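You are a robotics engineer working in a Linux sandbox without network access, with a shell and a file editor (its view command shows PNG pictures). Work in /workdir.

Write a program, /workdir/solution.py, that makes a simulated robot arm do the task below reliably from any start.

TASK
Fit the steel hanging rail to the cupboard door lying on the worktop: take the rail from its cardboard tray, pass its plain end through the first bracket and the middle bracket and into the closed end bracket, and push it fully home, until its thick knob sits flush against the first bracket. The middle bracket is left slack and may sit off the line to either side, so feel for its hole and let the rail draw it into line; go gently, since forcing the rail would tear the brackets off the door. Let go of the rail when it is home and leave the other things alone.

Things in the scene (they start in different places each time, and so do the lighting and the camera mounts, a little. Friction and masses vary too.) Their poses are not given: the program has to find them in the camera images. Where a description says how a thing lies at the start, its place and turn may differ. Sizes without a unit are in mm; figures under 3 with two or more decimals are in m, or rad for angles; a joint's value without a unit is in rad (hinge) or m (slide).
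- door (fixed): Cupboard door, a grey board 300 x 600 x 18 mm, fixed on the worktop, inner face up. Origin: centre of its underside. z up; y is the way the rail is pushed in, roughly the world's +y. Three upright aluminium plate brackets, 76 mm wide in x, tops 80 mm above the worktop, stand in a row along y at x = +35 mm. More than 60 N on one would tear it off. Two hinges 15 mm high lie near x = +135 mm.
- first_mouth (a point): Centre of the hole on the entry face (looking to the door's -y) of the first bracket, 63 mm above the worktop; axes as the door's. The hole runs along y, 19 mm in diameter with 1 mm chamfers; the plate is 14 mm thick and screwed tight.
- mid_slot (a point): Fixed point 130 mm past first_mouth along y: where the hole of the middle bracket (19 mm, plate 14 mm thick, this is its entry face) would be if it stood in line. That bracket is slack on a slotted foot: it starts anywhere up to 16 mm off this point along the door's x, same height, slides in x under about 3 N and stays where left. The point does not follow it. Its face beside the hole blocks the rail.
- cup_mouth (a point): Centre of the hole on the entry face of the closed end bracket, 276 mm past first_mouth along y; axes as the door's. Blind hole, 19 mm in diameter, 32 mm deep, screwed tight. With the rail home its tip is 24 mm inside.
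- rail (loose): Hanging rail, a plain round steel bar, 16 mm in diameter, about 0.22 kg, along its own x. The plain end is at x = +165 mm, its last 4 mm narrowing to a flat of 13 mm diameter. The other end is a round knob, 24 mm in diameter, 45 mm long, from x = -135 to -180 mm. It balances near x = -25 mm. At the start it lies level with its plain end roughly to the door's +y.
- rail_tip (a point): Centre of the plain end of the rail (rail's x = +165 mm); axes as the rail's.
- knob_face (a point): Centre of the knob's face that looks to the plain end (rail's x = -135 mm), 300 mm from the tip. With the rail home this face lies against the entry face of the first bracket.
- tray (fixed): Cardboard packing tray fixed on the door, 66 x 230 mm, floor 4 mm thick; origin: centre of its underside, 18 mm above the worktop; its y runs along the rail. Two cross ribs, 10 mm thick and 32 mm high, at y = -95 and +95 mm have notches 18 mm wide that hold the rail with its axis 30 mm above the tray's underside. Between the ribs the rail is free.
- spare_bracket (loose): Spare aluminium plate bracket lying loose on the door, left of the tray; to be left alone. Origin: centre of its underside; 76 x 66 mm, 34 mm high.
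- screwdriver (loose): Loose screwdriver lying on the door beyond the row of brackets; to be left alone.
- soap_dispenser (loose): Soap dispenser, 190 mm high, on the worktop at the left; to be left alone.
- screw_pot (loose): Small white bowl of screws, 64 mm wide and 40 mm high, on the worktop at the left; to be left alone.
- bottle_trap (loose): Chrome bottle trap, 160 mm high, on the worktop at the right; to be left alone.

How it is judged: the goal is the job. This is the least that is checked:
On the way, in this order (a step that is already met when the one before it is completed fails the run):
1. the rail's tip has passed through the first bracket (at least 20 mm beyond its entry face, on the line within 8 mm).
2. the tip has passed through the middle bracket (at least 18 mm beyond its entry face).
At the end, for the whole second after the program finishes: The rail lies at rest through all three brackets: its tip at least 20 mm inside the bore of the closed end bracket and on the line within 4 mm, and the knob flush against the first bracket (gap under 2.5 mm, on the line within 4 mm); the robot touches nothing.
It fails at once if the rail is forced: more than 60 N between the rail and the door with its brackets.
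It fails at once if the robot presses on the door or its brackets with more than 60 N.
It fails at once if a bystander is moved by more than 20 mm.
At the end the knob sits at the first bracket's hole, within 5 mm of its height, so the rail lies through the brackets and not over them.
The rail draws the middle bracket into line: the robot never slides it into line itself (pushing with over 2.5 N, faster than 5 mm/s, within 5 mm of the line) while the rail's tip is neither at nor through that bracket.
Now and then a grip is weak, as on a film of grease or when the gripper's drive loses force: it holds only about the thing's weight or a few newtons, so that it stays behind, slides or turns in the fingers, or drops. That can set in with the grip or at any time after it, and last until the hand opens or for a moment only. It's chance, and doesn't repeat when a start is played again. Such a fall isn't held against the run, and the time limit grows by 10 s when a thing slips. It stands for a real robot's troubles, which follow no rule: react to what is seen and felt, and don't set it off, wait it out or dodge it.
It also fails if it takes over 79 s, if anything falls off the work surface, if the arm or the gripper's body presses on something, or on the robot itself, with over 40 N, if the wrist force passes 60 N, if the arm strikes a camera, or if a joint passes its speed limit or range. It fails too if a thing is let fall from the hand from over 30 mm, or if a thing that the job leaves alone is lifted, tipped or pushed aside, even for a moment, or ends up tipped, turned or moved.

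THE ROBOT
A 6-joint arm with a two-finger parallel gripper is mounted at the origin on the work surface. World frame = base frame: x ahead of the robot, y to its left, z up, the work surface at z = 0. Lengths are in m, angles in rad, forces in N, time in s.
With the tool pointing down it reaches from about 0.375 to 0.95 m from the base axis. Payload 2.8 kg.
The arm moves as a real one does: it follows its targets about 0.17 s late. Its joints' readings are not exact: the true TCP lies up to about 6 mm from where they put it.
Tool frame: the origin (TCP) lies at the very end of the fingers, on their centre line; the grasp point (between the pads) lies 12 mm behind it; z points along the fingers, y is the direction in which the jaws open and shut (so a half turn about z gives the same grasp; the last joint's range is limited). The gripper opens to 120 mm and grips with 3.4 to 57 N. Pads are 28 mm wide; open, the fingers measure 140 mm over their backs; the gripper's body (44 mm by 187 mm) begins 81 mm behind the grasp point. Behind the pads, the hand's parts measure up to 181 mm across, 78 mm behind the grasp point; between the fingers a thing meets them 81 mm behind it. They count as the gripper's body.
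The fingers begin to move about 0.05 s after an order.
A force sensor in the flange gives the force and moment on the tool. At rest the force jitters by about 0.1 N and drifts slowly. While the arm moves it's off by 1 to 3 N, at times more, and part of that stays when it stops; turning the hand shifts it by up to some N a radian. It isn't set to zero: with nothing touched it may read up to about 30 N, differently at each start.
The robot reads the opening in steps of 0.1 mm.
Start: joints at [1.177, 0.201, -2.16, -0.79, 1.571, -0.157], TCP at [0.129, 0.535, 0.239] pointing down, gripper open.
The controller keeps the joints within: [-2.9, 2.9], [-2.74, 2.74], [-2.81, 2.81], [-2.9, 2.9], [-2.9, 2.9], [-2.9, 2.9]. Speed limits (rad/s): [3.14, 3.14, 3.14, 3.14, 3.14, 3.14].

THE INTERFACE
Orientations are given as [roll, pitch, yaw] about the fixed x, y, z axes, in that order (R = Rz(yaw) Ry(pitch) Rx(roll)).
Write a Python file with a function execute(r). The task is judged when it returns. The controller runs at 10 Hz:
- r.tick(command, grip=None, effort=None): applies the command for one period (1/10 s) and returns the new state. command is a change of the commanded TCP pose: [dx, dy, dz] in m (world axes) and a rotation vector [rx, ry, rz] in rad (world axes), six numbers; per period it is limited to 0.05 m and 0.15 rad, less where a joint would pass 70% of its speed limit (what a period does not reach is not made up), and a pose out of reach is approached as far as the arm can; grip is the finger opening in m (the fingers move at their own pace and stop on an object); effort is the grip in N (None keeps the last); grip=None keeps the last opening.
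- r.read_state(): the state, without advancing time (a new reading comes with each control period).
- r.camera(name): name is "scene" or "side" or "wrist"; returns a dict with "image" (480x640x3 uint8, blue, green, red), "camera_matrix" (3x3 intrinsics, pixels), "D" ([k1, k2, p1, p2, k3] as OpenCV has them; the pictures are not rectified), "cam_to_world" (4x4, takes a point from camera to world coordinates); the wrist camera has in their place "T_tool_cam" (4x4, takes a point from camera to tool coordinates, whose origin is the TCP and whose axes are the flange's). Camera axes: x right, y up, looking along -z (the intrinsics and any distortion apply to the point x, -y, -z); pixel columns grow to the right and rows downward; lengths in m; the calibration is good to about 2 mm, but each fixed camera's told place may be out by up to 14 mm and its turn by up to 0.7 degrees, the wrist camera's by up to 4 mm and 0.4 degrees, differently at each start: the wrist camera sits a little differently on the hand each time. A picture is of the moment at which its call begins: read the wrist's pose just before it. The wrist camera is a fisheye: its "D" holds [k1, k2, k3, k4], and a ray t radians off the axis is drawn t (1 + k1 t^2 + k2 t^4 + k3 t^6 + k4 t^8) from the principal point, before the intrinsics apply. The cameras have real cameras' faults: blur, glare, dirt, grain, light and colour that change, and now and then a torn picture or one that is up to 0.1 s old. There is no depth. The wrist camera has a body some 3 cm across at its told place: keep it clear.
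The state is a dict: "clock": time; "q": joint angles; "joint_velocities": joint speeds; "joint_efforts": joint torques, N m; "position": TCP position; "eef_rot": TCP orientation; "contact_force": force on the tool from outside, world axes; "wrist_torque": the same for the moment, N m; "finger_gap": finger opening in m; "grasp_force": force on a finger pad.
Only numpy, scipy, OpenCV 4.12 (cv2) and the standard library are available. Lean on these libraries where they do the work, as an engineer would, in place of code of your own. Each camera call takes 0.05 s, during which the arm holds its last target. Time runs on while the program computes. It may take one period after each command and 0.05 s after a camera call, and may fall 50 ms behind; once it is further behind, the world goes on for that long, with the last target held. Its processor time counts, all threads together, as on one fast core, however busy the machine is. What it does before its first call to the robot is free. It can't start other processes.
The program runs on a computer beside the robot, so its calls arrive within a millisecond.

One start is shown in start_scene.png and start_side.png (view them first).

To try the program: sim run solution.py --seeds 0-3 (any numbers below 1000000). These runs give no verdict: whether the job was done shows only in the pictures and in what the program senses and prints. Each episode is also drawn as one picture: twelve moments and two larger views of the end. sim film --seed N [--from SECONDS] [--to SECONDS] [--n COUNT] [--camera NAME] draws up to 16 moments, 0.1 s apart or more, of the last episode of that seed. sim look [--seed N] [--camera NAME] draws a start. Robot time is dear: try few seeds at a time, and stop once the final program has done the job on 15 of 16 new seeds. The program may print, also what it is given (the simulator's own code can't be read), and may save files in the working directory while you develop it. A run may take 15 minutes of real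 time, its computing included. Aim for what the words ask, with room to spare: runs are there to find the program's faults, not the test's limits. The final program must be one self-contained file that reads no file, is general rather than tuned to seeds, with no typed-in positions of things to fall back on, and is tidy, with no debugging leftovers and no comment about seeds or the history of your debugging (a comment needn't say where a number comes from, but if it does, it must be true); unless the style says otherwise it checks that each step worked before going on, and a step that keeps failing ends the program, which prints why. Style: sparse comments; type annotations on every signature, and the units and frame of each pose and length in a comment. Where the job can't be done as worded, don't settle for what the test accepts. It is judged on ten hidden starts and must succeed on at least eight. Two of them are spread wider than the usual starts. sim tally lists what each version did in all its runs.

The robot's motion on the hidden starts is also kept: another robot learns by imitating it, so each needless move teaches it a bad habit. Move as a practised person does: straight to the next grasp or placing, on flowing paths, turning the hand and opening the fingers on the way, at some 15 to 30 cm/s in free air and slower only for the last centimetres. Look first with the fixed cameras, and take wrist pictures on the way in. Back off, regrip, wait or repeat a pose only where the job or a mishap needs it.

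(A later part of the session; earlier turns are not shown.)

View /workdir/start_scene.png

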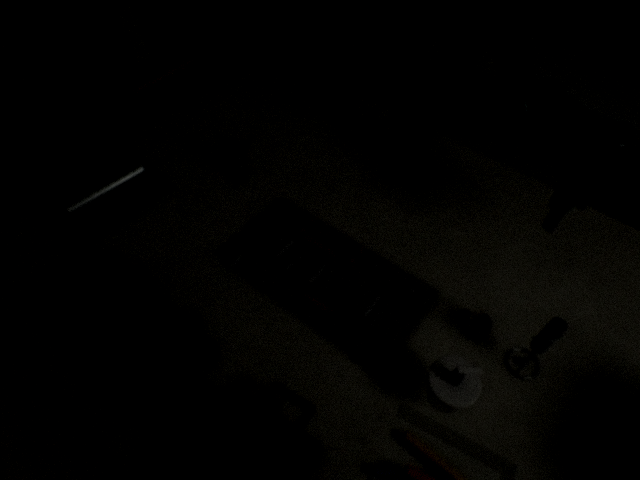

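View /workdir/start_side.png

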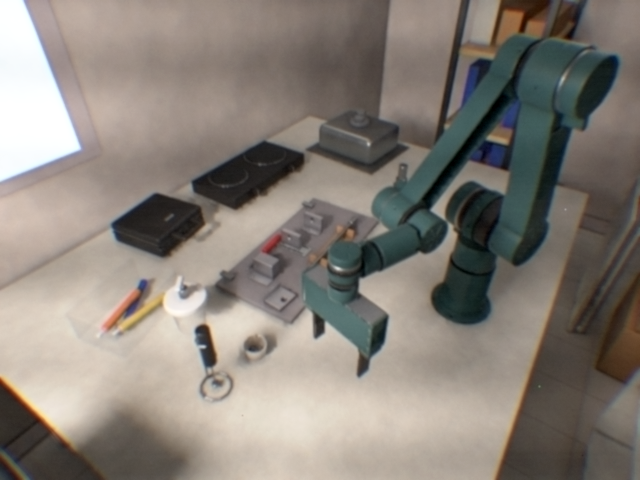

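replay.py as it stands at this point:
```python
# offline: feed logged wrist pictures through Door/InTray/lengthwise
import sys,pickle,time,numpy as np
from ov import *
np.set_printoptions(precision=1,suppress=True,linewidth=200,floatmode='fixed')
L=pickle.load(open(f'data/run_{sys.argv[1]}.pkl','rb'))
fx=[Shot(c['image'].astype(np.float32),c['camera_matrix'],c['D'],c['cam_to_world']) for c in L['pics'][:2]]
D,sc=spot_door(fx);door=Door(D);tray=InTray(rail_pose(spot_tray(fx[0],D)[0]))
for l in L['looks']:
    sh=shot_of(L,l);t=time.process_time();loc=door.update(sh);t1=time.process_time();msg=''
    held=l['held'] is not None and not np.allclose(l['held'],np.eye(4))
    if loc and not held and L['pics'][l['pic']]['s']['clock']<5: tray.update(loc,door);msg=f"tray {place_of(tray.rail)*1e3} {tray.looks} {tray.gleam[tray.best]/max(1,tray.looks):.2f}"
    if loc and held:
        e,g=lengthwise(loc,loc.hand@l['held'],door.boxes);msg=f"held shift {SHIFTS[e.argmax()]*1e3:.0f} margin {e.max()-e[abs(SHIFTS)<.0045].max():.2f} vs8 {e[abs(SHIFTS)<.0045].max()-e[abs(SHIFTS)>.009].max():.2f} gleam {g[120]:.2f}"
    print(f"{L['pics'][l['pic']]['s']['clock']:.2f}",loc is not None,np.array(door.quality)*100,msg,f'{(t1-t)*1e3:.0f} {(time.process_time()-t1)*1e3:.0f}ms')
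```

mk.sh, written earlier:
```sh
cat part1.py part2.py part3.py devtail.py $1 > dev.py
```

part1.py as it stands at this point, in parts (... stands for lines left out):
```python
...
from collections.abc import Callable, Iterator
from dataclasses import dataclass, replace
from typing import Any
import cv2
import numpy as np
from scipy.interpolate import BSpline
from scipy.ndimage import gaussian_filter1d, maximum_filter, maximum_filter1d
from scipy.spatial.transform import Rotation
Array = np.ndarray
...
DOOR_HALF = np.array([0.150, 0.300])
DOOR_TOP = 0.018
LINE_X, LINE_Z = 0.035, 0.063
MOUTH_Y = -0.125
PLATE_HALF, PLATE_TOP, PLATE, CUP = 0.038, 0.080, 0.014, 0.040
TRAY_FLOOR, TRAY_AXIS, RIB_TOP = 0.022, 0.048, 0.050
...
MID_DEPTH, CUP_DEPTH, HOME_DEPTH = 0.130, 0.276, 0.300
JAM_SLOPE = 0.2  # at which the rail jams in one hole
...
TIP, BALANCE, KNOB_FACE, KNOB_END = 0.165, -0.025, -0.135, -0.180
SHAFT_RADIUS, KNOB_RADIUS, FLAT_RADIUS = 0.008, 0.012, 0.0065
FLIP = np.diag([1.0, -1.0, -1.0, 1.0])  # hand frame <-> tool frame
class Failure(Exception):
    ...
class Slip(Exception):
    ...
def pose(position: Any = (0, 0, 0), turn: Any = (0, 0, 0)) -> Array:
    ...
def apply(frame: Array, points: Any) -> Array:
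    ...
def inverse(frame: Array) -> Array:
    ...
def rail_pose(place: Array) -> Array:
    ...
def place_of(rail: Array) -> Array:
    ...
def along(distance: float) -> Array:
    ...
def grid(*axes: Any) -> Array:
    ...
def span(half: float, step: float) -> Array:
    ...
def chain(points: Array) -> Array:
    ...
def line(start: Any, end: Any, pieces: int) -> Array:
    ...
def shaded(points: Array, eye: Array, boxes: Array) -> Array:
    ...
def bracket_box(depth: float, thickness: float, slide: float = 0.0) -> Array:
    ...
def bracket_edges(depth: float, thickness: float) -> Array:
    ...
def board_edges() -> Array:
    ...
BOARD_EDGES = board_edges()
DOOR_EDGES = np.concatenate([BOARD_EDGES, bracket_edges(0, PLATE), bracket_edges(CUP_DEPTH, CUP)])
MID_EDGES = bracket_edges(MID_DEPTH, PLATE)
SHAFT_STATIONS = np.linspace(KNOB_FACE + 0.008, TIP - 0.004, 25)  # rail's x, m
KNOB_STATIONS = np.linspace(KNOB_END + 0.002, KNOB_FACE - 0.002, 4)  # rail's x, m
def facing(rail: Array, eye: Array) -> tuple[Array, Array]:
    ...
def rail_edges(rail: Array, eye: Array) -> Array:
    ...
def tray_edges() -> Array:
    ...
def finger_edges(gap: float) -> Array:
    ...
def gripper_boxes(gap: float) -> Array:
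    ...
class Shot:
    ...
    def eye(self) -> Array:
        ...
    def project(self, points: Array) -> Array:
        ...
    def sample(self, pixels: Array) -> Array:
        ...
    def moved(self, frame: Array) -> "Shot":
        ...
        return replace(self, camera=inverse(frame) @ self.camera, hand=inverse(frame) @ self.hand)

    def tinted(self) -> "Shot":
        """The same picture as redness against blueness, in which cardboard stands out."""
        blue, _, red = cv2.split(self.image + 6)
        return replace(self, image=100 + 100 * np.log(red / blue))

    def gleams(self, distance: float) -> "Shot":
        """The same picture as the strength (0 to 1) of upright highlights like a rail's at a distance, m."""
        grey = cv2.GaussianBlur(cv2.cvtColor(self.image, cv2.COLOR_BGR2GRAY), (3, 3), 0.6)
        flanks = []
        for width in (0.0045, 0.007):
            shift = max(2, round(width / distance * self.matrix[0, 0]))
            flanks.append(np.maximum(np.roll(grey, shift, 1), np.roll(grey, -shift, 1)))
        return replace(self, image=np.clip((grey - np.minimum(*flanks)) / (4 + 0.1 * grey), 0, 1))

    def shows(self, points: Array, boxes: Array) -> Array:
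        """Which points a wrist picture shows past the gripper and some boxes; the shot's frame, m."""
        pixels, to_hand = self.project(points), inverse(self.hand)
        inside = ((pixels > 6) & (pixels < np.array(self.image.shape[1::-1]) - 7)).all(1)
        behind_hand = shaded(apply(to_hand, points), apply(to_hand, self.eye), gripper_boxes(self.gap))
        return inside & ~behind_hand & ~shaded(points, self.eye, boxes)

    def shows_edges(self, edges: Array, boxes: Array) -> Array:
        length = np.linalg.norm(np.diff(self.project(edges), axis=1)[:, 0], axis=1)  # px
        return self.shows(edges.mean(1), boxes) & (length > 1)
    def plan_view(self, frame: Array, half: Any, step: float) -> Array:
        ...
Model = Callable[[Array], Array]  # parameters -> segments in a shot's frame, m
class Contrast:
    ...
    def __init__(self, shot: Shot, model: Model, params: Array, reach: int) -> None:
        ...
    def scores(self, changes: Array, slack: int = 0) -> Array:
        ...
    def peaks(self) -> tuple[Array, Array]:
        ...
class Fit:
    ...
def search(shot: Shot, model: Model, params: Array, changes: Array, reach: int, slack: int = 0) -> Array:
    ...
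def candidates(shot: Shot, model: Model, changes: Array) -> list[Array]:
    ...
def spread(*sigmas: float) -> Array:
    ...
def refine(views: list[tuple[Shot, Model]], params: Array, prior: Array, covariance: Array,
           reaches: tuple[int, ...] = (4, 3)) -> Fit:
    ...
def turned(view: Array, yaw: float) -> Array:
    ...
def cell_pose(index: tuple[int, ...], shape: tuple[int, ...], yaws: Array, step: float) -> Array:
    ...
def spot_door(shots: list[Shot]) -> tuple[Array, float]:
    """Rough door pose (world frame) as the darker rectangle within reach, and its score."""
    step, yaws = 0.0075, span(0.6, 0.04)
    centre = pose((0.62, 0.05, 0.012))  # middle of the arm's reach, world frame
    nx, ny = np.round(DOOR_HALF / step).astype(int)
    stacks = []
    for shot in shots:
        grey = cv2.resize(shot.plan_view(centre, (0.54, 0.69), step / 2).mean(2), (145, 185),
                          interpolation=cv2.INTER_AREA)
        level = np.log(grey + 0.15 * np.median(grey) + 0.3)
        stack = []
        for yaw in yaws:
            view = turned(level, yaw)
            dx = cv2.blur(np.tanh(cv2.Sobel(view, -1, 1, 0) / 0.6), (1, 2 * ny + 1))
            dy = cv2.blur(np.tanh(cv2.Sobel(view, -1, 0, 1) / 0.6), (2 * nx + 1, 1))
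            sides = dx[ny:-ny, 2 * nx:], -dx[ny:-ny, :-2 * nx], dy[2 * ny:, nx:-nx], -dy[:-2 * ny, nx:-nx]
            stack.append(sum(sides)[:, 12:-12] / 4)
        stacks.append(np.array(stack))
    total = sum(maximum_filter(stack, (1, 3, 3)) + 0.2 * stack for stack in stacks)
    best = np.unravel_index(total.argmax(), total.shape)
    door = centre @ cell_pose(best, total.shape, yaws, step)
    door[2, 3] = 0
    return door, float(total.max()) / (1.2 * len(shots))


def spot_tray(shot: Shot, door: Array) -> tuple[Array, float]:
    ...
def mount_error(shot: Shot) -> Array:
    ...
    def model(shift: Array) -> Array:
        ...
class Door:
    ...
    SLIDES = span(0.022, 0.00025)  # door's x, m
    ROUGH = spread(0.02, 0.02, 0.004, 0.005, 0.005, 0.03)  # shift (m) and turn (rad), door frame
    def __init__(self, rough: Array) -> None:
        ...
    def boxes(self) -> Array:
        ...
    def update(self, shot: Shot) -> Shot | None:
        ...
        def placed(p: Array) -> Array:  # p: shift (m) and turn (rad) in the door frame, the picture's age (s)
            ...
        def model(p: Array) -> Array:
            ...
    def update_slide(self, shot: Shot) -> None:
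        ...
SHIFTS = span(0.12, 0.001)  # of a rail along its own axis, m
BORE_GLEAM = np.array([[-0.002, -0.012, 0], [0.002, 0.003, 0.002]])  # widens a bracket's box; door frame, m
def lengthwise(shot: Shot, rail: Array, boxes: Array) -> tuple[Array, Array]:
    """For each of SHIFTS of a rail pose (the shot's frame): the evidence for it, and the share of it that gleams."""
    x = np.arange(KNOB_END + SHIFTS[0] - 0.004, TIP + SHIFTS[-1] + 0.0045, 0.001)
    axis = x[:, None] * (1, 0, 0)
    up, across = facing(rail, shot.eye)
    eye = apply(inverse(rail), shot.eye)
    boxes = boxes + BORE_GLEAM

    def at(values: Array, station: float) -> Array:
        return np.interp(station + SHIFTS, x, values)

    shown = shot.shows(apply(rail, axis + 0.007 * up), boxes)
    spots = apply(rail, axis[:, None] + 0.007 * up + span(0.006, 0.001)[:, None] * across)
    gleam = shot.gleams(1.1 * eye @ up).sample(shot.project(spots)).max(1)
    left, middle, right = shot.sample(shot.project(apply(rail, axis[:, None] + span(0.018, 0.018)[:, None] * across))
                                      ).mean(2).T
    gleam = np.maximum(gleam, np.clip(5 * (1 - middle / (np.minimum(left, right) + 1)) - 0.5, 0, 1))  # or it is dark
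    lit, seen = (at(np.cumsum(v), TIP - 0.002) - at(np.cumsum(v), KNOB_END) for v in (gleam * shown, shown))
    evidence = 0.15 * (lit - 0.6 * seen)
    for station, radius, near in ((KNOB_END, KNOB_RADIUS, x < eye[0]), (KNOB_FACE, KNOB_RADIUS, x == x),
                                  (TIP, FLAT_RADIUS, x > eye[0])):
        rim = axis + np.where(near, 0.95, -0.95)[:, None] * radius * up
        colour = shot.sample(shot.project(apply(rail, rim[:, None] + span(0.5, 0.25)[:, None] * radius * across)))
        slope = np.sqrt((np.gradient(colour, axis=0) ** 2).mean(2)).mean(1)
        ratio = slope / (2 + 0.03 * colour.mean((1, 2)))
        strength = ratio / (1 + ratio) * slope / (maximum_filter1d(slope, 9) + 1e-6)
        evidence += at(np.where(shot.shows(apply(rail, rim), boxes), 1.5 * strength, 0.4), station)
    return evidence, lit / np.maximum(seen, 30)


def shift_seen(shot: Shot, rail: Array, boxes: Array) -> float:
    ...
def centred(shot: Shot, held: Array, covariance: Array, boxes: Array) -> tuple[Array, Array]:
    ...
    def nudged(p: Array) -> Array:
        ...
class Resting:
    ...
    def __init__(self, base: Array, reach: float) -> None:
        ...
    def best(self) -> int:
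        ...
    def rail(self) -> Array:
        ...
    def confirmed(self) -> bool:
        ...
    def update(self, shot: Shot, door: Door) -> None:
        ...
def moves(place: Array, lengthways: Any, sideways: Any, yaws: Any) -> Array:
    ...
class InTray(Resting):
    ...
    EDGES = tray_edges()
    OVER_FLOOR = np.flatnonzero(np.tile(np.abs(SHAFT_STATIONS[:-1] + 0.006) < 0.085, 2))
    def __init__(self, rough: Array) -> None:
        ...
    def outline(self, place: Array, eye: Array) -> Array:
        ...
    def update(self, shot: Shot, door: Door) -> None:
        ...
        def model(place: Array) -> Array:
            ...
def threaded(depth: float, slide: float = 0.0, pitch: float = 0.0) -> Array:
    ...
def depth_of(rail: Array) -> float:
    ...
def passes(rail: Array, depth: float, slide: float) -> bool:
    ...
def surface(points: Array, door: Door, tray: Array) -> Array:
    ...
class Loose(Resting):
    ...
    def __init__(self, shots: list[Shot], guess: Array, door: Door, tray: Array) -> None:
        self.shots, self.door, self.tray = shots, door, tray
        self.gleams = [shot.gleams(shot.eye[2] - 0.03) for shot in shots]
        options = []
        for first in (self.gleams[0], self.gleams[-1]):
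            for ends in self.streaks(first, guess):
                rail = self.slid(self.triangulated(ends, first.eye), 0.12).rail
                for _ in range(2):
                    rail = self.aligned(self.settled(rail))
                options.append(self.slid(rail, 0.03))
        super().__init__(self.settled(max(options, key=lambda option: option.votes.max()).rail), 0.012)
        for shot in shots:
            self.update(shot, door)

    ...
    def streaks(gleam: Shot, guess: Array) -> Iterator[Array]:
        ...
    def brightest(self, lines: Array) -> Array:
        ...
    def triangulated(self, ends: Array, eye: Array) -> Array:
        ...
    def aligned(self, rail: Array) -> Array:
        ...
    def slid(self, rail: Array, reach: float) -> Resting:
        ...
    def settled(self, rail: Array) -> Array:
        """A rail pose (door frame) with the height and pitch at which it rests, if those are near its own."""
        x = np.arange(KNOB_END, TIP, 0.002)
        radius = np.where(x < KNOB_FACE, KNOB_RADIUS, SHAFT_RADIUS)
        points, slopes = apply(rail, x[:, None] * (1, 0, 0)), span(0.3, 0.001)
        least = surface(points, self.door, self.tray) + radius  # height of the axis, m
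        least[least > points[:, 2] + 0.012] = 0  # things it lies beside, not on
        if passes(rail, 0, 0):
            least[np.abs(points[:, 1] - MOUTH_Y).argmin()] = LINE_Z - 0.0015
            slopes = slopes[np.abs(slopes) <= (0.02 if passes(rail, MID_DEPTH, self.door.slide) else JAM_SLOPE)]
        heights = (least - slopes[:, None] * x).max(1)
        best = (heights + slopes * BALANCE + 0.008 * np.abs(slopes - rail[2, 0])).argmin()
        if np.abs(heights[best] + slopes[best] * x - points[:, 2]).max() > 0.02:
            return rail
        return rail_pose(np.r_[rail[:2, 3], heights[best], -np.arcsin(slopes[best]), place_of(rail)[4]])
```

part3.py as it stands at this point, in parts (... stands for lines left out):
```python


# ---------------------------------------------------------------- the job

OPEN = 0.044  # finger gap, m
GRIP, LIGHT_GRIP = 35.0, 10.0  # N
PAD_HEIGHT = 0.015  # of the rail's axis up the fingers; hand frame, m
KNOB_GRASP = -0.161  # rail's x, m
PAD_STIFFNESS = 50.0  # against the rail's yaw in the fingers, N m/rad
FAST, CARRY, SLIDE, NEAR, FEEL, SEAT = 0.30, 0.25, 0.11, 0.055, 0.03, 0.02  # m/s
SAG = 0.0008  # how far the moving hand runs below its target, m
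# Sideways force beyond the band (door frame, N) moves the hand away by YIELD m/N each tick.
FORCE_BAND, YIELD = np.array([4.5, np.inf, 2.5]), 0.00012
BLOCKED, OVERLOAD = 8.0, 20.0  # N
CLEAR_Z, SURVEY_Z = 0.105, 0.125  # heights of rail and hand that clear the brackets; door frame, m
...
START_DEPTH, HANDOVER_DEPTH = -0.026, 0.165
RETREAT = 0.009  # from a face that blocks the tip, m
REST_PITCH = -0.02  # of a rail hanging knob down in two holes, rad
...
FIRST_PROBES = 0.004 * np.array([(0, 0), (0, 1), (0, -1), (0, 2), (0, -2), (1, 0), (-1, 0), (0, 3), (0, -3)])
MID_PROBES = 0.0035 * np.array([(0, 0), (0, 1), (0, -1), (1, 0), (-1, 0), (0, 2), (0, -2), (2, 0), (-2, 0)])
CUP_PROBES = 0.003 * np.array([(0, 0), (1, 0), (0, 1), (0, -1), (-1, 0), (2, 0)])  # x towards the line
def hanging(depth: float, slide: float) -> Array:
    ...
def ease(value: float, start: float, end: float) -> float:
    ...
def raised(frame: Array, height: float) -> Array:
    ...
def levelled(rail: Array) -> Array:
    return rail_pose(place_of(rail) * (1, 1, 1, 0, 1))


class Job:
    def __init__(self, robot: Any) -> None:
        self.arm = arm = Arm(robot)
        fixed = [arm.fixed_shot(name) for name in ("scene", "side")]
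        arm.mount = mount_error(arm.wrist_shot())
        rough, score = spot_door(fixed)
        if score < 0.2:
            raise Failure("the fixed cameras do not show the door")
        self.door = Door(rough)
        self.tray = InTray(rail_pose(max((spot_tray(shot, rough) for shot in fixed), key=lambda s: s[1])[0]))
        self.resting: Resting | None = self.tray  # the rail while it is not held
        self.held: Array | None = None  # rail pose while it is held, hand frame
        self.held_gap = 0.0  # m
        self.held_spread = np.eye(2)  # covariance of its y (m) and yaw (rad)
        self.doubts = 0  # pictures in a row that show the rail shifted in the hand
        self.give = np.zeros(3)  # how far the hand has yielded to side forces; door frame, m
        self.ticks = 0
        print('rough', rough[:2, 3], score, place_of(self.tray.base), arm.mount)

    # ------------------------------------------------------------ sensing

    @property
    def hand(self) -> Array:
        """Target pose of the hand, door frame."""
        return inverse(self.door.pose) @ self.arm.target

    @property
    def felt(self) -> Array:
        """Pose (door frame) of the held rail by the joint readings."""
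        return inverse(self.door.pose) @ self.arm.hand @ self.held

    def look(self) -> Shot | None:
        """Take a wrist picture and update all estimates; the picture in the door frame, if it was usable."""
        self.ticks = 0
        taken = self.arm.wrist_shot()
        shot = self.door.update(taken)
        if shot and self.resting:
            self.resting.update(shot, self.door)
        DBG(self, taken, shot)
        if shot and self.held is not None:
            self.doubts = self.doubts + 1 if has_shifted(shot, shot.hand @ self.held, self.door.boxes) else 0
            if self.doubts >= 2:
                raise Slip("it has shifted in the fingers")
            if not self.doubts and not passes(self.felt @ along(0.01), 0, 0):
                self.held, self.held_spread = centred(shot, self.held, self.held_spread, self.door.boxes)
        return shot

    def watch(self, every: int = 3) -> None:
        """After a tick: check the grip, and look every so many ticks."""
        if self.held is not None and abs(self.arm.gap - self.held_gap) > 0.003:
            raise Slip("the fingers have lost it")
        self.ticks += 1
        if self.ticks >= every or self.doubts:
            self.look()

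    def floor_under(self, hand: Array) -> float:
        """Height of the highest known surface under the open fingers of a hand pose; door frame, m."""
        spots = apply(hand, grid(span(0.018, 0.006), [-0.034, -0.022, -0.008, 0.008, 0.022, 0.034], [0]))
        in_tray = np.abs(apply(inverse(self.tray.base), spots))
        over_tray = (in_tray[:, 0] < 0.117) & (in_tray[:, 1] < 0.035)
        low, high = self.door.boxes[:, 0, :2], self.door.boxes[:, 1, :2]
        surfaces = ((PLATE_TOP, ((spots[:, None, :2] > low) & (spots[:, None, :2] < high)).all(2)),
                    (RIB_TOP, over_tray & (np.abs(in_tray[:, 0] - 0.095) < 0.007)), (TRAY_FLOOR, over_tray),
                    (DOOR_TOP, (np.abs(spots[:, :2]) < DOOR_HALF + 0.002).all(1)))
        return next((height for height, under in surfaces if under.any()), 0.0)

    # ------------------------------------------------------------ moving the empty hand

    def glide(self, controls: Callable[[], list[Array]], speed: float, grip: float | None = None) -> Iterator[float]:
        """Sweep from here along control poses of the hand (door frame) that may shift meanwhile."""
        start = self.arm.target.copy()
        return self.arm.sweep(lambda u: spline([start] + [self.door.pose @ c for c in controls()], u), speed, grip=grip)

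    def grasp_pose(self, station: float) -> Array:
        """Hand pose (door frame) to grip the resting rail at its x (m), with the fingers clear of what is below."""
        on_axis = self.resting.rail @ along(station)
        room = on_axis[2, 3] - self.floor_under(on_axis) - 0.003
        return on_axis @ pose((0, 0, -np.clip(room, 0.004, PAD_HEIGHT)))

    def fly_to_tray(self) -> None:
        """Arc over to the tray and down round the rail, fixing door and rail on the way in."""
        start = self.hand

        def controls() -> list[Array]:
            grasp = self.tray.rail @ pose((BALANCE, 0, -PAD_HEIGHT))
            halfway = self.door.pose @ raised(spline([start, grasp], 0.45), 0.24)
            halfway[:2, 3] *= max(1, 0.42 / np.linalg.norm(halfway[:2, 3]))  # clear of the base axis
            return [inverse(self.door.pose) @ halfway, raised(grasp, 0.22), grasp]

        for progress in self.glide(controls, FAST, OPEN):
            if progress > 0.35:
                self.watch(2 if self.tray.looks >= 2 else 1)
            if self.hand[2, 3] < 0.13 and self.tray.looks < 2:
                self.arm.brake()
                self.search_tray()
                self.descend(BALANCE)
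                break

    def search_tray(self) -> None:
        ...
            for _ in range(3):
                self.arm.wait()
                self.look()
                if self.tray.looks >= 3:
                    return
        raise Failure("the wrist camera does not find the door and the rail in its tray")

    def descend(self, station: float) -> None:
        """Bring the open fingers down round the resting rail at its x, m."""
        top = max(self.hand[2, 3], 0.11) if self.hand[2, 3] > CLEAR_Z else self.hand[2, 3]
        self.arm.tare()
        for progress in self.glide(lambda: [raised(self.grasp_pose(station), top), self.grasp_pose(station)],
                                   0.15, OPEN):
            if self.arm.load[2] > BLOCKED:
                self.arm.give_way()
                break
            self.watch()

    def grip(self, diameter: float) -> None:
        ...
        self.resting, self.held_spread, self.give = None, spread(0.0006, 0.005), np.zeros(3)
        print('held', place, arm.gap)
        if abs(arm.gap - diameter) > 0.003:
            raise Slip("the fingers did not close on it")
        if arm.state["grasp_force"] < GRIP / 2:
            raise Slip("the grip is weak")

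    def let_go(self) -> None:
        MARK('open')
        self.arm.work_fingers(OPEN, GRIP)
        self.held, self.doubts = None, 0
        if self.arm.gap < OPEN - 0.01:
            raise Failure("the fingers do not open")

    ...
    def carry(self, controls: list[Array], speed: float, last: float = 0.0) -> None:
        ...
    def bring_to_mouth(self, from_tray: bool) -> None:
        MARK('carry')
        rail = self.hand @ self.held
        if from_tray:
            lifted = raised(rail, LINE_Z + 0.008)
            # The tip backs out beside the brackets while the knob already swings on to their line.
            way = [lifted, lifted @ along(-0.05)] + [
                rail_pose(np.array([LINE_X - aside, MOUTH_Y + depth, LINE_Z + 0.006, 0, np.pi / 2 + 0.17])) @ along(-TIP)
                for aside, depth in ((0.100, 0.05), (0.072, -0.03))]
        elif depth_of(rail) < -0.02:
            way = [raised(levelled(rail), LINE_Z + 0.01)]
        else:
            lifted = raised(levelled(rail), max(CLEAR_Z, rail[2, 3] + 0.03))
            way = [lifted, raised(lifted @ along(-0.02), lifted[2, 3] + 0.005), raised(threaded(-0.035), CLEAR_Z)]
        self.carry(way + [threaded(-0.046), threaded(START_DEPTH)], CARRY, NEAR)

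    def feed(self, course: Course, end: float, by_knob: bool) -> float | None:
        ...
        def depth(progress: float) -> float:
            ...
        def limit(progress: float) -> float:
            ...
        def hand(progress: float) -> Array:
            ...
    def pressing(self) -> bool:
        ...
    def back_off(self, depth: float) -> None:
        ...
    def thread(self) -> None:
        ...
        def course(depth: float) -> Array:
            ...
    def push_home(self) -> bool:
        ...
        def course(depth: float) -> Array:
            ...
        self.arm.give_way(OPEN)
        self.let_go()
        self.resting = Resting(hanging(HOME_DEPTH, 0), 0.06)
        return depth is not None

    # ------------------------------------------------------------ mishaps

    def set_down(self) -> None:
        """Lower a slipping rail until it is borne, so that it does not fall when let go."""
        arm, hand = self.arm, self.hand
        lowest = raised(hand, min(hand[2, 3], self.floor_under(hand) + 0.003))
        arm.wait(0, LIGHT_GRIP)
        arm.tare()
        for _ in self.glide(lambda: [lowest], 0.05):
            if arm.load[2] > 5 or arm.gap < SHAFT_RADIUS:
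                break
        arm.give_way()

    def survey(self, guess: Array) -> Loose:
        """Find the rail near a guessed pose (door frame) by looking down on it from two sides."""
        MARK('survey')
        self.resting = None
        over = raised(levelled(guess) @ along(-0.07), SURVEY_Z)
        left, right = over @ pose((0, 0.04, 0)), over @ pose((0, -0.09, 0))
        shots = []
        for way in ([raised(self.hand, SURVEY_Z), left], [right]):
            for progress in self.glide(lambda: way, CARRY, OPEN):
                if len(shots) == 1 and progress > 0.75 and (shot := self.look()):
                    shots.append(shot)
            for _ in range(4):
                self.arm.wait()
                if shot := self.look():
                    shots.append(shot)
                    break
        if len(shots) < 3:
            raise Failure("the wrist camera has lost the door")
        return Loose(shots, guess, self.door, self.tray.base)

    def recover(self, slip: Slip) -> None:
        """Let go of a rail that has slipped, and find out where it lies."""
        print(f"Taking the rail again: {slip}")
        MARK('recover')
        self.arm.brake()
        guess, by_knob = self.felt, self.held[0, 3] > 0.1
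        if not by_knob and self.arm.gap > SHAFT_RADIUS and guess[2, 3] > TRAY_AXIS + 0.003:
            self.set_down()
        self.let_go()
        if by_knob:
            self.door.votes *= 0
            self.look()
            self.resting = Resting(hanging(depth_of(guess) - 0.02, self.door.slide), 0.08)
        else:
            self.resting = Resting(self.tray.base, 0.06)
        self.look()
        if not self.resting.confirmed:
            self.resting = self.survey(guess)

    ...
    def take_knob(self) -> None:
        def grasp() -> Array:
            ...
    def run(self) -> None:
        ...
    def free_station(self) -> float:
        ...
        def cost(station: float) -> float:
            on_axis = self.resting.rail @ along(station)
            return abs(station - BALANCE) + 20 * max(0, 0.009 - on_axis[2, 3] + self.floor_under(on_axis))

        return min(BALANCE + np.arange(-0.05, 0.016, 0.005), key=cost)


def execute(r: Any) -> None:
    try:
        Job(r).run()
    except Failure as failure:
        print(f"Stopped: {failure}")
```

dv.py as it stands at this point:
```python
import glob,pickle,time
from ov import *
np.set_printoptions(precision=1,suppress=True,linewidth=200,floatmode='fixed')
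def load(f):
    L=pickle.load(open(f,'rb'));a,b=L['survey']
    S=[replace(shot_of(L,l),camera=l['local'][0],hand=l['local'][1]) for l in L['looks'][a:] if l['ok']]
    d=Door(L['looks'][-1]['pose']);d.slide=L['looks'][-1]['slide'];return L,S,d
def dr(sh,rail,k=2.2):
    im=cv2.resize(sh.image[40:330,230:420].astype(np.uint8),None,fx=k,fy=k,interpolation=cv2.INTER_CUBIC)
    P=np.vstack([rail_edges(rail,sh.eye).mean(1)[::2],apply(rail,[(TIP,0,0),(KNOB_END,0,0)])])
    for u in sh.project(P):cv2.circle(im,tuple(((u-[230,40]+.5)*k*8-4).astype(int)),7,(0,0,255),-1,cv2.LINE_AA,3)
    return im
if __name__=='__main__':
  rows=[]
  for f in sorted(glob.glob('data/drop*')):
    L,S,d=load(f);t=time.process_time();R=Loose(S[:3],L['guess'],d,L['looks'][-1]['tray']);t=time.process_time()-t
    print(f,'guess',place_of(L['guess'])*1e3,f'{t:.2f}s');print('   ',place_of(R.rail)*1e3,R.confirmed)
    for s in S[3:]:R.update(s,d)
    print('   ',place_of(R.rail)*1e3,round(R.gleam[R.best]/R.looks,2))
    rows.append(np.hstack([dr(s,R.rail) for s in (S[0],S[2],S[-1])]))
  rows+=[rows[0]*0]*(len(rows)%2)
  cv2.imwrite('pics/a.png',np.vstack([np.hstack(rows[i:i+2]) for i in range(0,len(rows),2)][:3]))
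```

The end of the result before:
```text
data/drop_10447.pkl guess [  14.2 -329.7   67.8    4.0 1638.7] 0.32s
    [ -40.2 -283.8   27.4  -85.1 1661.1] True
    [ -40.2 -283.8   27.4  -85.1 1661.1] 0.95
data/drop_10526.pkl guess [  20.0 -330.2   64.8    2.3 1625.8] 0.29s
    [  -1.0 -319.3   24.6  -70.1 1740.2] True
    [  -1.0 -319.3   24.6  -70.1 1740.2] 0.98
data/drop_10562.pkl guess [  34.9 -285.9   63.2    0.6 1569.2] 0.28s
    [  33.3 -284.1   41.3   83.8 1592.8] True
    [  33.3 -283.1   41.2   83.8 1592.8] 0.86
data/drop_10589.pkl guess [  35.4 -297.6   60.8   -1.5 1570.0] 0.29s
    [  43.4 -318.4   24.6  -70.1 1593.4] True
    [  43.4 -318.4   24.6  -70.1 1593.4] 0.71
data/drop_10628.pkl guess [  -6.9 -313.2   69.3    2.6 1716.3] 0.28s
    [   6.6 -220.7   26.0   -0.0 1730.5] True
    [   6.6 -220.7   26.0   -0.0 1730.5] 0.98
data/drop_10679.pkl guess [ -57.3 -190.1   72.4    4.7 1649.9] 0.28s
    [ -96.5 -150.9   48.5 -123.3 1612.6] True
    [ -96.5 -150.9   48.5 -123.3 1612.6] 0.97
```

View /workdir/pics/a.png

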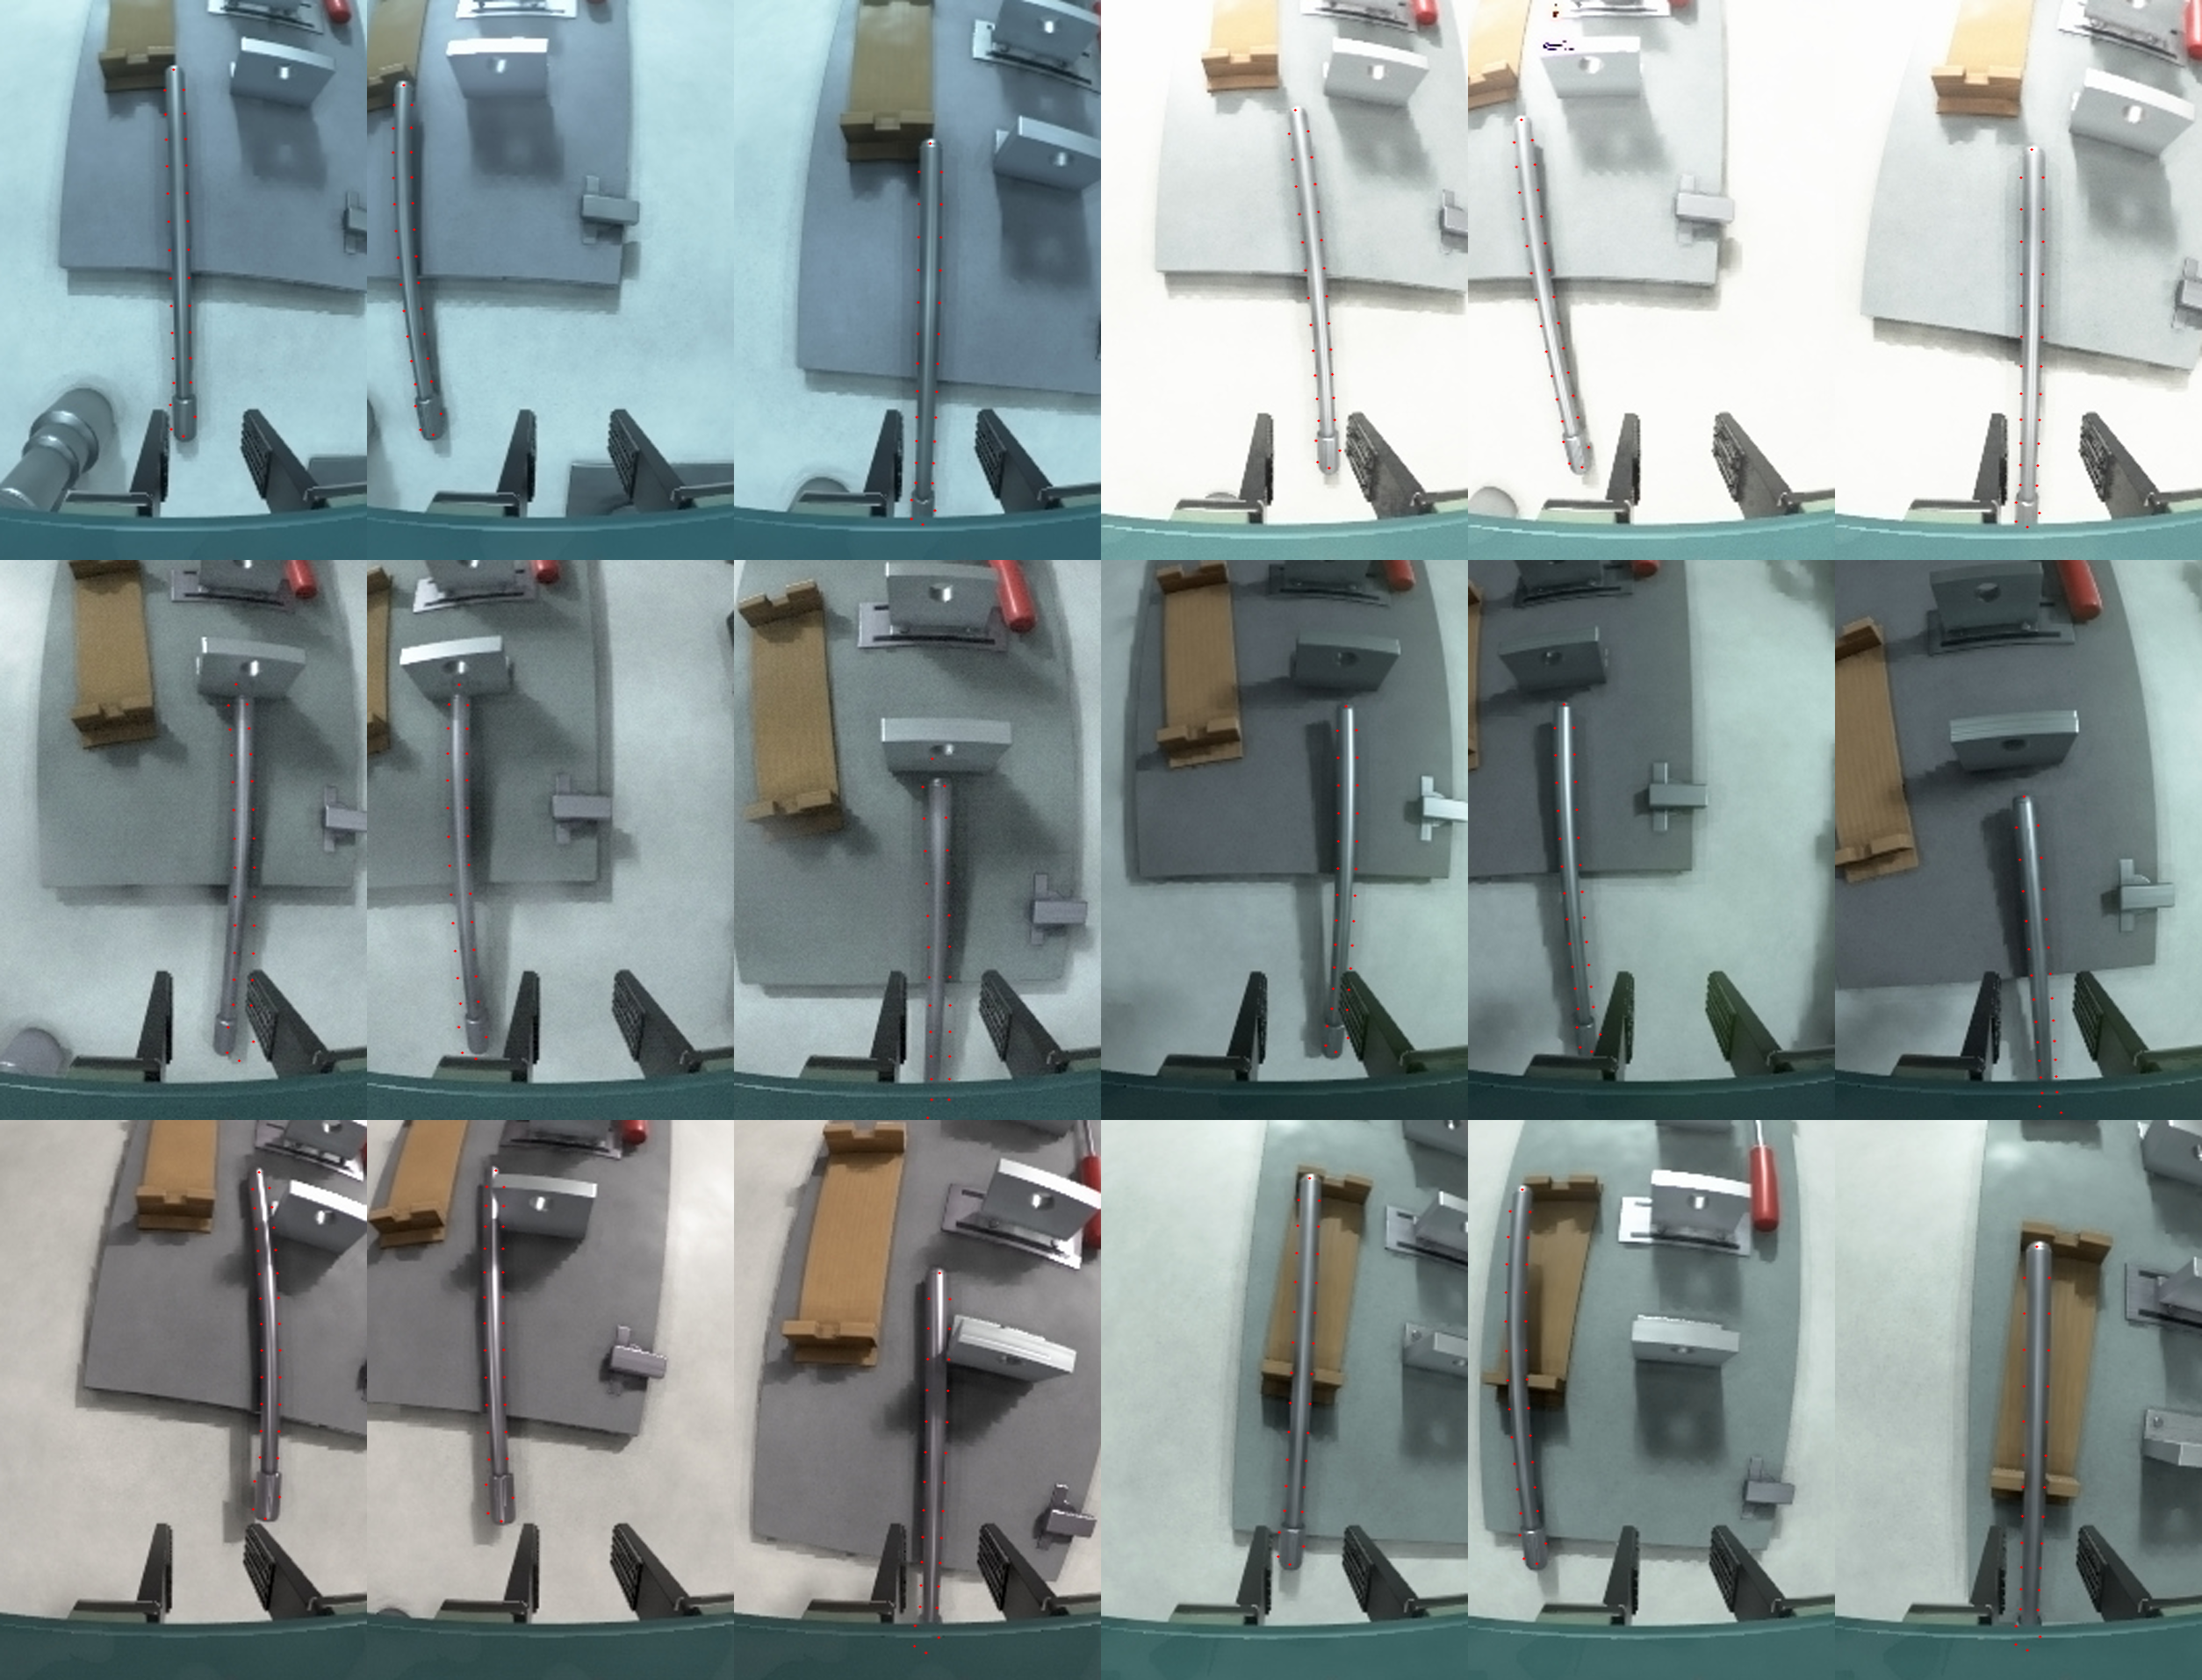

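```bash
cd /workdir; python3 - <<'E'
def rep(s,a,b):
    assert s.count(a)==1,(s.count(a),a);return s.replace(a,b)
s=open('part1.py').read()
a=s.index("    def gleams(");b=s.index("    def shows(self, points")
s=s[:a]+'''    def gleams(self, distance: float) -> "Shot":
        """The same picture as likeness (0 to 1) to an upright rail at a distance (m): a highlight or a dark bar."""
        grey = cv2.GaussianBlur(cv2.cvtColor(self.image, cv2.COLOR_BGR2GRAY), (3, 3), 0.6)

        def beside(width: float) -> tuple[Array, Array]:
            shift = max(2, round(width / distance * self.matrix[0, 0]))
            return np.roll(grey, shift, 1), np.roll(grey, -shift, 1)

        near, rim = np.maximum(*beside(0.0045)), np.maximum(*beside(0.007))
        highlight = np.clip((grey - np.minimum(near, rim)) / (4 + 0.1 * grey), 0, 1)
        bar = np.clip(5 * (1 - np.maximum(grey, near) / (np.minimum(*beside(0.015)) + 1)) - 0.4, 0, 0.85)
        return replace(self, image=np.maximum(highlight, bar))

'''+s[b:]
a=s.index("    left, middle, right = shot.sample");b=s.index("    lit, seen =")
s=s[:a]+s[b:]
a=s.index("                rail = self.slid(self.triangulated");b=s.index("        for shot in shots:\n            self.update")
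s=s[:a]+'''                free = self.slid(self.triangulated(ends, first.eye), 0.12)
                rail = free.rail
                for reach in (0.06, 0.03):
                    borne = self.slid(self.settled(self.aligned(self.settled(rail))), reach)
                    rail = borne.rail
                options += [(borne.votes.max(), self.settled(rail)), (free.votes.max() - 10, free.rail)]
        self.dbg = [(round(float(v), 1), (place_of(r) * 1e3).round().tolist()) for v, r in options]
        super().__init__(max(options, key=lambda option: option[0])[1], 0.012)
'''+s[b:]
s=rep(s,"""        if np.abs(heights[best] + slopes[best] * x - points[:, 2]).max() > 0.02:
            return rail
""","").replace("at which it rests, if those are near its own.","at which it would rest there.")
open('part1.py','w').write(s)

s=open('part3.py').read()
a=s.index("        in_tray = np.abs(");b=s.index("    # ------------------------------------------------------------ moving the empty hand")
s=s[:a]+"        return float(surface(spots, self.door, self.tray.base).max())\n\n"+s[b:]
s=rep(s,"grid(span(0.018, 0.006), [-0.034, -0.022, -0.008, 0.008, 0.022, 0.034], [0])","grid(span(0.018, 0.006), span(0.036, 0.006), [0])")
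s=rep(s,"self.floor_under(on_axis) - 0.003","self.floor_under(on_axis) - 0.002")
s=rep(s,"""self.doubts + 1 if has_shifted(shot, shot.hand @ self.held, self.door.boxes) else 0""","""self.doubts + 1 if shift_seen(shot, shot.hand @ self.held, self.door.boxes) else 0""")
s=rep(s,"""            raise Slip("the fingers have lost it")
""","""            raise Slip("the fingers have lost it")
        if self.held is not None and self.arm.state["grasp_force"] < WEAK_GRIP and (self.by_knob or self.near_rest):
            raise Slip("the grip has gone weak")
""")
s=rep(s,"GRIP, LIGHT_GRIP = 35.0, 10.0  # N","GRIP, WEAK_GRIP, LIGHT_GRIP = 35.0, 22.0, 10.0  # N")
s=rep(s,'''    def look(self)''','''    @property
    def by_knob(self) -> bool:
        return self.held[0, 3] > 0.1

    @property
    def near_rest(self) -> bool:
        """Whether the held rail is still right over the place it was taken from."""
        return np.linalg.norm((self.hand @ self.held - self.taken_from)[:3, 3]) < 0.035

    def look(self)''')
s=rep(s,"        self.held_gap = 0.0  # m\n","        self.taken_from = np.eye(4)  # where it lay before; pose, door frame\n        self.held_gap = 0.0  # m\n")
a=s.index("    def descend(");b=s.index("    def let_go")
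s=s[:a]+'''    def descend(self, station: float) -> bool:
        """Bring the open fingers down round the resting rail at its x (m), feeling the way; whether they got there."""
        MARK('descend')
        arm, grasp = self.arm, self.grasp_pose(station)
        near = grasp @ pose((0, 0, 0.028))
        if self.hand[2, 3] > near[2, 3] + 0.01:
            over = raised(grasp @ pose((0, 0, 0.05)), self.hand[2, 3])
            for _ in self.glide(lambda: [over, near], 0.18, OPEN, SEAT):
                self.watch()
        arm.tare()
        for _ in self.glide(lambda: [self.grasp_pose(station)], SEAT, OPEN):
            if np.linalg.norm(arm.load[:3]) > 6:
                arm.give_way()
                return bool((inverse(self.door.pose) @ arm.hand)[2, 3] < grasp[2, 3] + 0.003)
            self.watch()
        return True

    def grip(self, diameter: float) -> None:
        """Close on the resting rail where it has a diameter (m), and note how it sits in the hand."""
        arm = self.arm
        MARK('close')
        arm.wait()
        arm.tare()
        arm.work_fingers(0, GRIP)
        if np.linalg.norm(difference(arm.target, arm.hand)[:3]) > 0.004 and np.linalg.norm(arm.load[:3]) < 3:
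            arm.target = arm.hand  # the controller has dropped part of a command
        shot = self.look()
        self.taken_from, self.resting = self.resting.rail, None
        place = place_of(inverse(arm.hand) @ self.door.pose @ self.taken_from)
        self.held, self.held_spread = rail_pose(place * (1, 0, 1, 1, 0)), spread(0.0006, 0.005)
        self.held_gap, self.doubts, self.give = diameter, 0, np.zeros(3)
        print('held', place, arm.gap)
        if shot and abs(shift := shift_seen(shot, shot.hand @ self.held, self.door.boxes)) < 0.012:
            self.held = self.held @ along(shift)
        self.watch()

'''+s[b:]
s=rep(s,"""        self.ticks += 1
""","""        self.ticks += 1
""")
s=rep(s,"speed: float, grip: float | None = None) -> Iterator[float]:","speed: float, grip: float | None = None,\n              last: float = 0.0) -> Iterator[float]:")
s=rep(s,"for c in controls()], u), speed, grip=grip)","for c in controls()], u), speed, last, grip)")
s=rep(s,"""                self.search_tray()
                self.descend(BALANCE)
                break
""","""                self.search_tray()
                return False
        return True
""")
s=rep(s,'''    def fly_to_tray(self) -> None:
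        """Arc over to the tray and down round the rail, fixing door and rail on the way in."""''','''    def fly_to_tray(self) -> bool:
        """Arc over to the tray, fixing door and rail on the way in; whether the fingers are now round the rail."""''')
a=s.index("        elif depth_of(rail) < -0.02");b=s.index("        self.carry(way + ")
s=s[:a]+'''        elif depth_of(rail) < 0.003:
            back = along(-np.clip(depth_of(rail) + 0.025, 0, 0.03))
            way = [raised(levelled(rail), LINE_Z + 0.012) @ back]
        else:
            lifted = raised(levelled(rail), max(CLEAR_Z, rail[2, 3] + 0.03))
            way = [lifted, lifted @ along(-0.01), raised(threaded(-0.04), CLEAR_Z), threaded(-0.055)]
'''+s[b:]
a=s.index("    def recover(");b=s.index("def execute")
s=s[:a]+'''    def still_in_tray(self) -> Resting | None:
        """Look from above whether the rail lies in both notches."""
        self.resting = None
        over = raised(self.tray.base @ along(-0.06), 0.11)
        for _ in self.glide(lambda: [raised(self.hand, 0.11), over], CARRY, OPEN):
            pass
        self.arm.wait()
        if not (shot := self.look()):
            return None
        seen = Resting(self.tray.base, 0.12)
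        seen.update(shot, self.door)
        pixels = shot.project(apply(seen.rail, grid(np.linspace(-0.1, 0.15, 50), span(0.004, 0.001), [0.007])))
        likeness = shot.gleams(shot.eye[2] - TRAY_AXIS).sample(pixels.reshape(50, -1, 2)).max(1)
        print('tray check', likeness.reshape(5, -1).mean(1), SHIFTS[seen.best])
        return seen if likeness.reshape(5, -1).mean(1).min() > 0.6 and abs(SHIFTS[seen.best]) < 0.03 else None

    def recover(self, slip: Slip) -> None:
        """Let go of a rail that has slipped, and find out where it lies."""
        print(f"Taking the rail again: {slip}")
        MARK('recover')
        arm, guess, by_knob, near_rest = self.arm, self.felt, self.by_knob, self.near_rest
        holding = abs(arm.gap - self.held_gap) < 0.003
        unmoved = holding and np.linalg.norm((self.hand @ self.held - self.taken_from)[:3, 3]) < 0.012
        arm.brake()
        if holding and not by_knob:
            self.set_down(self.taken_from @ inverse(self.held) if near_rest else None)
        if holding or by_knob:
            self.let_go()
        self.held, self.doubts = None, 0
        if by_knob:
            self.door.votes *= 0
            self.look()
            self.resting = Resting(hanging(depth_of(guess) - 0.02, self.door.slide), 0.08)
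        elif unmoved:
            self.resting = Resting(self.taken_from, 0.015)
        else:
            near_tray = np.linalg.norm((guess - self.tray.base)[:2, 3]) < 0.06
            self.resting = (near_tray and self.still_in_tray()) or self.survey(guess)

    # ------------------------------------------------------------ the steps in order

    def free_station(self) -> float:
        """The resting rail's x (m) nearest its balance point where the fingers get well round it."""
        def cost(station: float) -> float:
            on_axis = self.resting.rail @ along(station)
            return abs(station - BALANCE) + 20 * max(0, 0.009 - on_axis[2, 3] + self.floor_under(on_axis))

        return min(BALANCE + np.arange(-0.05, 0.016, 0.005), key=cost)

    def start_rail(self) -> None:
        """With the fingers round the shaft: grip it and pass it through the first two brackets."""
        self.grip(2 * SHAFT_RADIUS)
        rail = self.taken_from
        if passes(rail, 0, 0):
            depth = min(depth_of(rail), MID_DEPTH - 0.02)
            self.carry([rail @ along(depth - depth_of(rail)), threaded(depth)], NEAR)
        else:
            self.bring_to_mouth(np.abs(difference(self.tray.base, rail)).max() < 0.03)
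        self.thread()

    def finish_rail(self) -> bool:
        """Take the knob of a rail that hangs in two brackets and push it home; whether it is home."""
        def grasp() -> Array:
            return levelled(self.resting.rail @ along(KNOB_GRASP)) @ pose((0, 0, -PAD_HEIGHT))

        top = self.hand[2, 3]
        for _ in self.glide(lambda: [raised(grasp(), top), grasp()] if top > PLATE_TOP else [grasp()], CARRY, OPEN):
            self.watch()
        if not self.resting.looks:
            self.look()
        if not self.resting.confirmed:
            self.resting = self.survey(self.resting.rail)
            return False
        self.grip(2 * KNOB_RADIUS)
        seated = self.push_home()
        self.look()
        print('home?', depth_of(self.resting.rail))
        return seated and depth_of(self.resting.rail) > HOME_DEPTH - 0.002

    def run(self) -> None:
        in_place = self.fly_to_tray()
        for _ in range(10):
            rail = self.resting.rail
            print('rail', type(self.resting).__name__, place_of(rail), depth_of(rail), self.resting.gleam[self.resting.best] / max(1, self.resting.looks), getattr(self.resting, 'dbg', ''))
            try:
                if passes(rail, 0, 0) and passes(rail, MID_DEPTH, self.door.slide):
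                    if self.finish_rail():
                        clear = raised(self.hand, 0.11)
                        for _ in self.glide(lambda: [clear], CARRY):
                            pass
                        return
                elif in_place or self.descend(self.free_station()):
                    in_place = False
                    self.start_rail()
                else:
                    self.resting = self.survey(rail)
            except Slip as slip:
                self.recover(slip)
        raise Failure("the rail is not home after repeated tries")


'''+s[b:]
a=s.index("    def set_down(");b=s.index("    def survey(")
s=s[:a]+'''    def set_down(self, goal: Array | None) -> None:
        """Lower a slipping rail until it is borne: to a hand pose (door frame), or else straight down."""
        arm, hand = self.arm, self.hand
        if goal is None:
            goal = raised(hand, min(hand[2, 3], self.floor_under(hand) + 0.004))
        arm.wait(0, LIGHT_GRIP)
        for _ in self.glide(lambda: [goal], 0.04):
            if arm.load[2] > 5 or np.linalg.norm(arm.load[:3]) > BLOCKED or arm.gap < SHAFT_RADIUS:
                arm.give_way()
                break

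'''+s[b:]
open('part3.py','w').write(s)
E
sed -i "s/print(f,'guess'/print(*R.dbg,sep='\\\\n');print(f,'guess'/" dv.py; sh mk.sh; python3 dv.py; for k in 10628 10562; do python3 replay.py $k | awk '{print $1,$2,$6,$7,$8,$9,$10,$11,$12,$13,$14,$15}' | grep -e held -e tray | column -c 200; done
```

```text
(65.5, [-40.0, -284.0, 27.0, -85.0, 1662.0])
(50.8, [-38.0, -282.0, 36.0, -106.0, 1655.0])
(61.0, [-41.0, -276.0, 27.0, -23.0, 1672.0])
(44.7, [-42.0, -253.0, 33.0, 70.0, 1720.0])
(64.9, [-40.0, -283.0, 27.0, -85.0, 1663.0])
(53.9, [-39.0, -285.0, 28.0, -101.0, 1663.0])
(45.5, [-39.0, -285.0, 7.0, 34.0, 1665.0])
(32.6, [-37.0, -287.0, 7.0, 6.0, 1641.0])
data/drop_10447.pkl guess [  14.2 -329.7   67.8    4.0 1638.7] 0.49s
    [ -40.2 -283.7   27.4  -85.1 1661.5] True
    [ -40.2 -283.7   27.4  -85.1 1661.5] 0.94
(61.4, [-1.0, -320.0, 24.0, -69.0, 1740.0])
(47.0, [1.0, -324.0, 31.0, -74.0, 1735.0])
(61.4, [-1.0, -320.0, 24.0, -69.0, 1739.0])
(34.4, [2.0, -315.0, 41.0, 62.0, 1784.0])
(61.7, [-1.0, -319.0, 25.0, -70.0, 1741.0])
(50.5, [-0.0, -320.0, 24.0, -79.0, 1740.0])
(0.3, [69.0, -679.0, 10.0, 13.0, 1527.0])
(-15.6, [75.0, -595.0, 56.0, 98.0, 1528.0])
data/drop_10526.pkl guess [  20.0 -330.2   64.8    2.3 1625.8] 0.46s
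    [  -0.9 -319.3   24.6  -70.1 1740.6] True
    [  -0.9 -319.3   24.6  -70.1 1740.6] 0.98
(35.0, [31.0, -302.0, 26.0, -76.0, 1565.0])
(21.0, [31.0, -294.0, 36.0, -25.0, 1561.0])
(34.4, [31.0, -303.0, 26.0, -76.0, 1564.0])
(15.2, [33.0, -295.0, 49.0, 145.0, 1591.0])
(35.0, [31.0, -302.0, 26.0, -76.0, 1565.0])
(26.3, [32.0, -301.0, 24.0, -67.0, 1565.0])
(-101.1, [47.0, -238.0, 26.0, -0.0, 1562.0])
(-10.0, [49.0, -225.0, 20.0, 17.0, 1545.0])
data/drop_10562.pkl guess [  34.9 -285.9   63.2    0.6 1569.2] 0.46s
    [  30.8 -302.0   25.7  -76.1 1565.2] True
    [  30.8 -302.0   25.7  -76.1 1565.2] 0.84
(20.4, [42.0, -319.0, 25.0, -70.0, 1566.0])
(8.3, [43.0, -314.0, 30.0, -48.0, 1568.0])
(22.2, [28.0, -335.0, 24.0, -65.0, 1612.0])
(14.1, [28.0, -333.0, 24.0, -29.0, 1617.0])
(20.4, [42.0, -319.0, 25.0, -70.0, 1567.0])
(10.5, [42.0, -312.0, 25.0, -33.0, 1562.0])
(22.3, [28.0, -335.0, 24.0, -65.0, 1612.0])
(6.8, [28.0, -333.0, 17.0, -60.0, 1622.0])
data/drop_10589.pkl guess [  35.4 -297.6   60.8   -1.5 1570.0] 0.43s
    [  27.7 -334.9   23.7  -65.0 1612.2] True
    [  27.7 -334.9   23.7  -65.0 1612.2] 0.77
(62.9, [6.0, -220.0, 26.0, -0.0, 1732.0])
(49.9, [6.0, -219.0, 30.0, -0.0, 1730.0])
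(24.8, [-7.0, -221.0, 26.0, -0.0, 1739.0])
(13.3, [-6.0, -223.0, 25.0, -22.0, 1736.0])
(62.9, [7.0, -221.0, 26.0, -0.0, 1731.0])
(54.0, [7.0, -220.0, 24.0, 8.0, 1731.0])
(62.8, [7.0, -220.0, 26.0, -0.0, 1732.0])
(43.7, [4.0, -186.0, 17.0, 170.0, 1690.0])
data/drop_10628.pkl guess [  -6.9 -313.2   69.3    2.6 1716.3] 0.43s
    [   6.4 -220.0   26.0   -0.0 1731.6] True
    [   6.6 -221.0   26.0   -0.0 1731.6] 0.98
(66.0, [-96.0, -150.0, 48.0, -123.0, 1612.0])
(51.6, [-95.0, -146.0, 56.0, -102.0, 1617.0])
(65.9, [-97.0, -151.0, 48.0, -121.0, 1613.0])
(45.7, [-96.0, -159.0, 52.0, -197.0, 1552.0])
(65.9, [-96.0, -151.0, 48.0, -121.0, 1612.0])
(52.2, [-96.0, -149.0, 51.0, -119.0, 1612.0])
(6.6, [-90.0, -116.0, 30.0, -0.0, 1725.0])
(-6.0, [-83.0, -147.0, 44.0, -141.0, 1713.0])
data/drop_10679.pkl guess [ -57.3 -190.1   72.4    4.7 1649.9] 0.44s
    [ -96.5 -150.5   48.5 -123.3 1612.3] True
    [ -96.5 -150.5   48.5 -123.3 1612.3] 0.97
bash: column: command not found
bash: column: command not found
```

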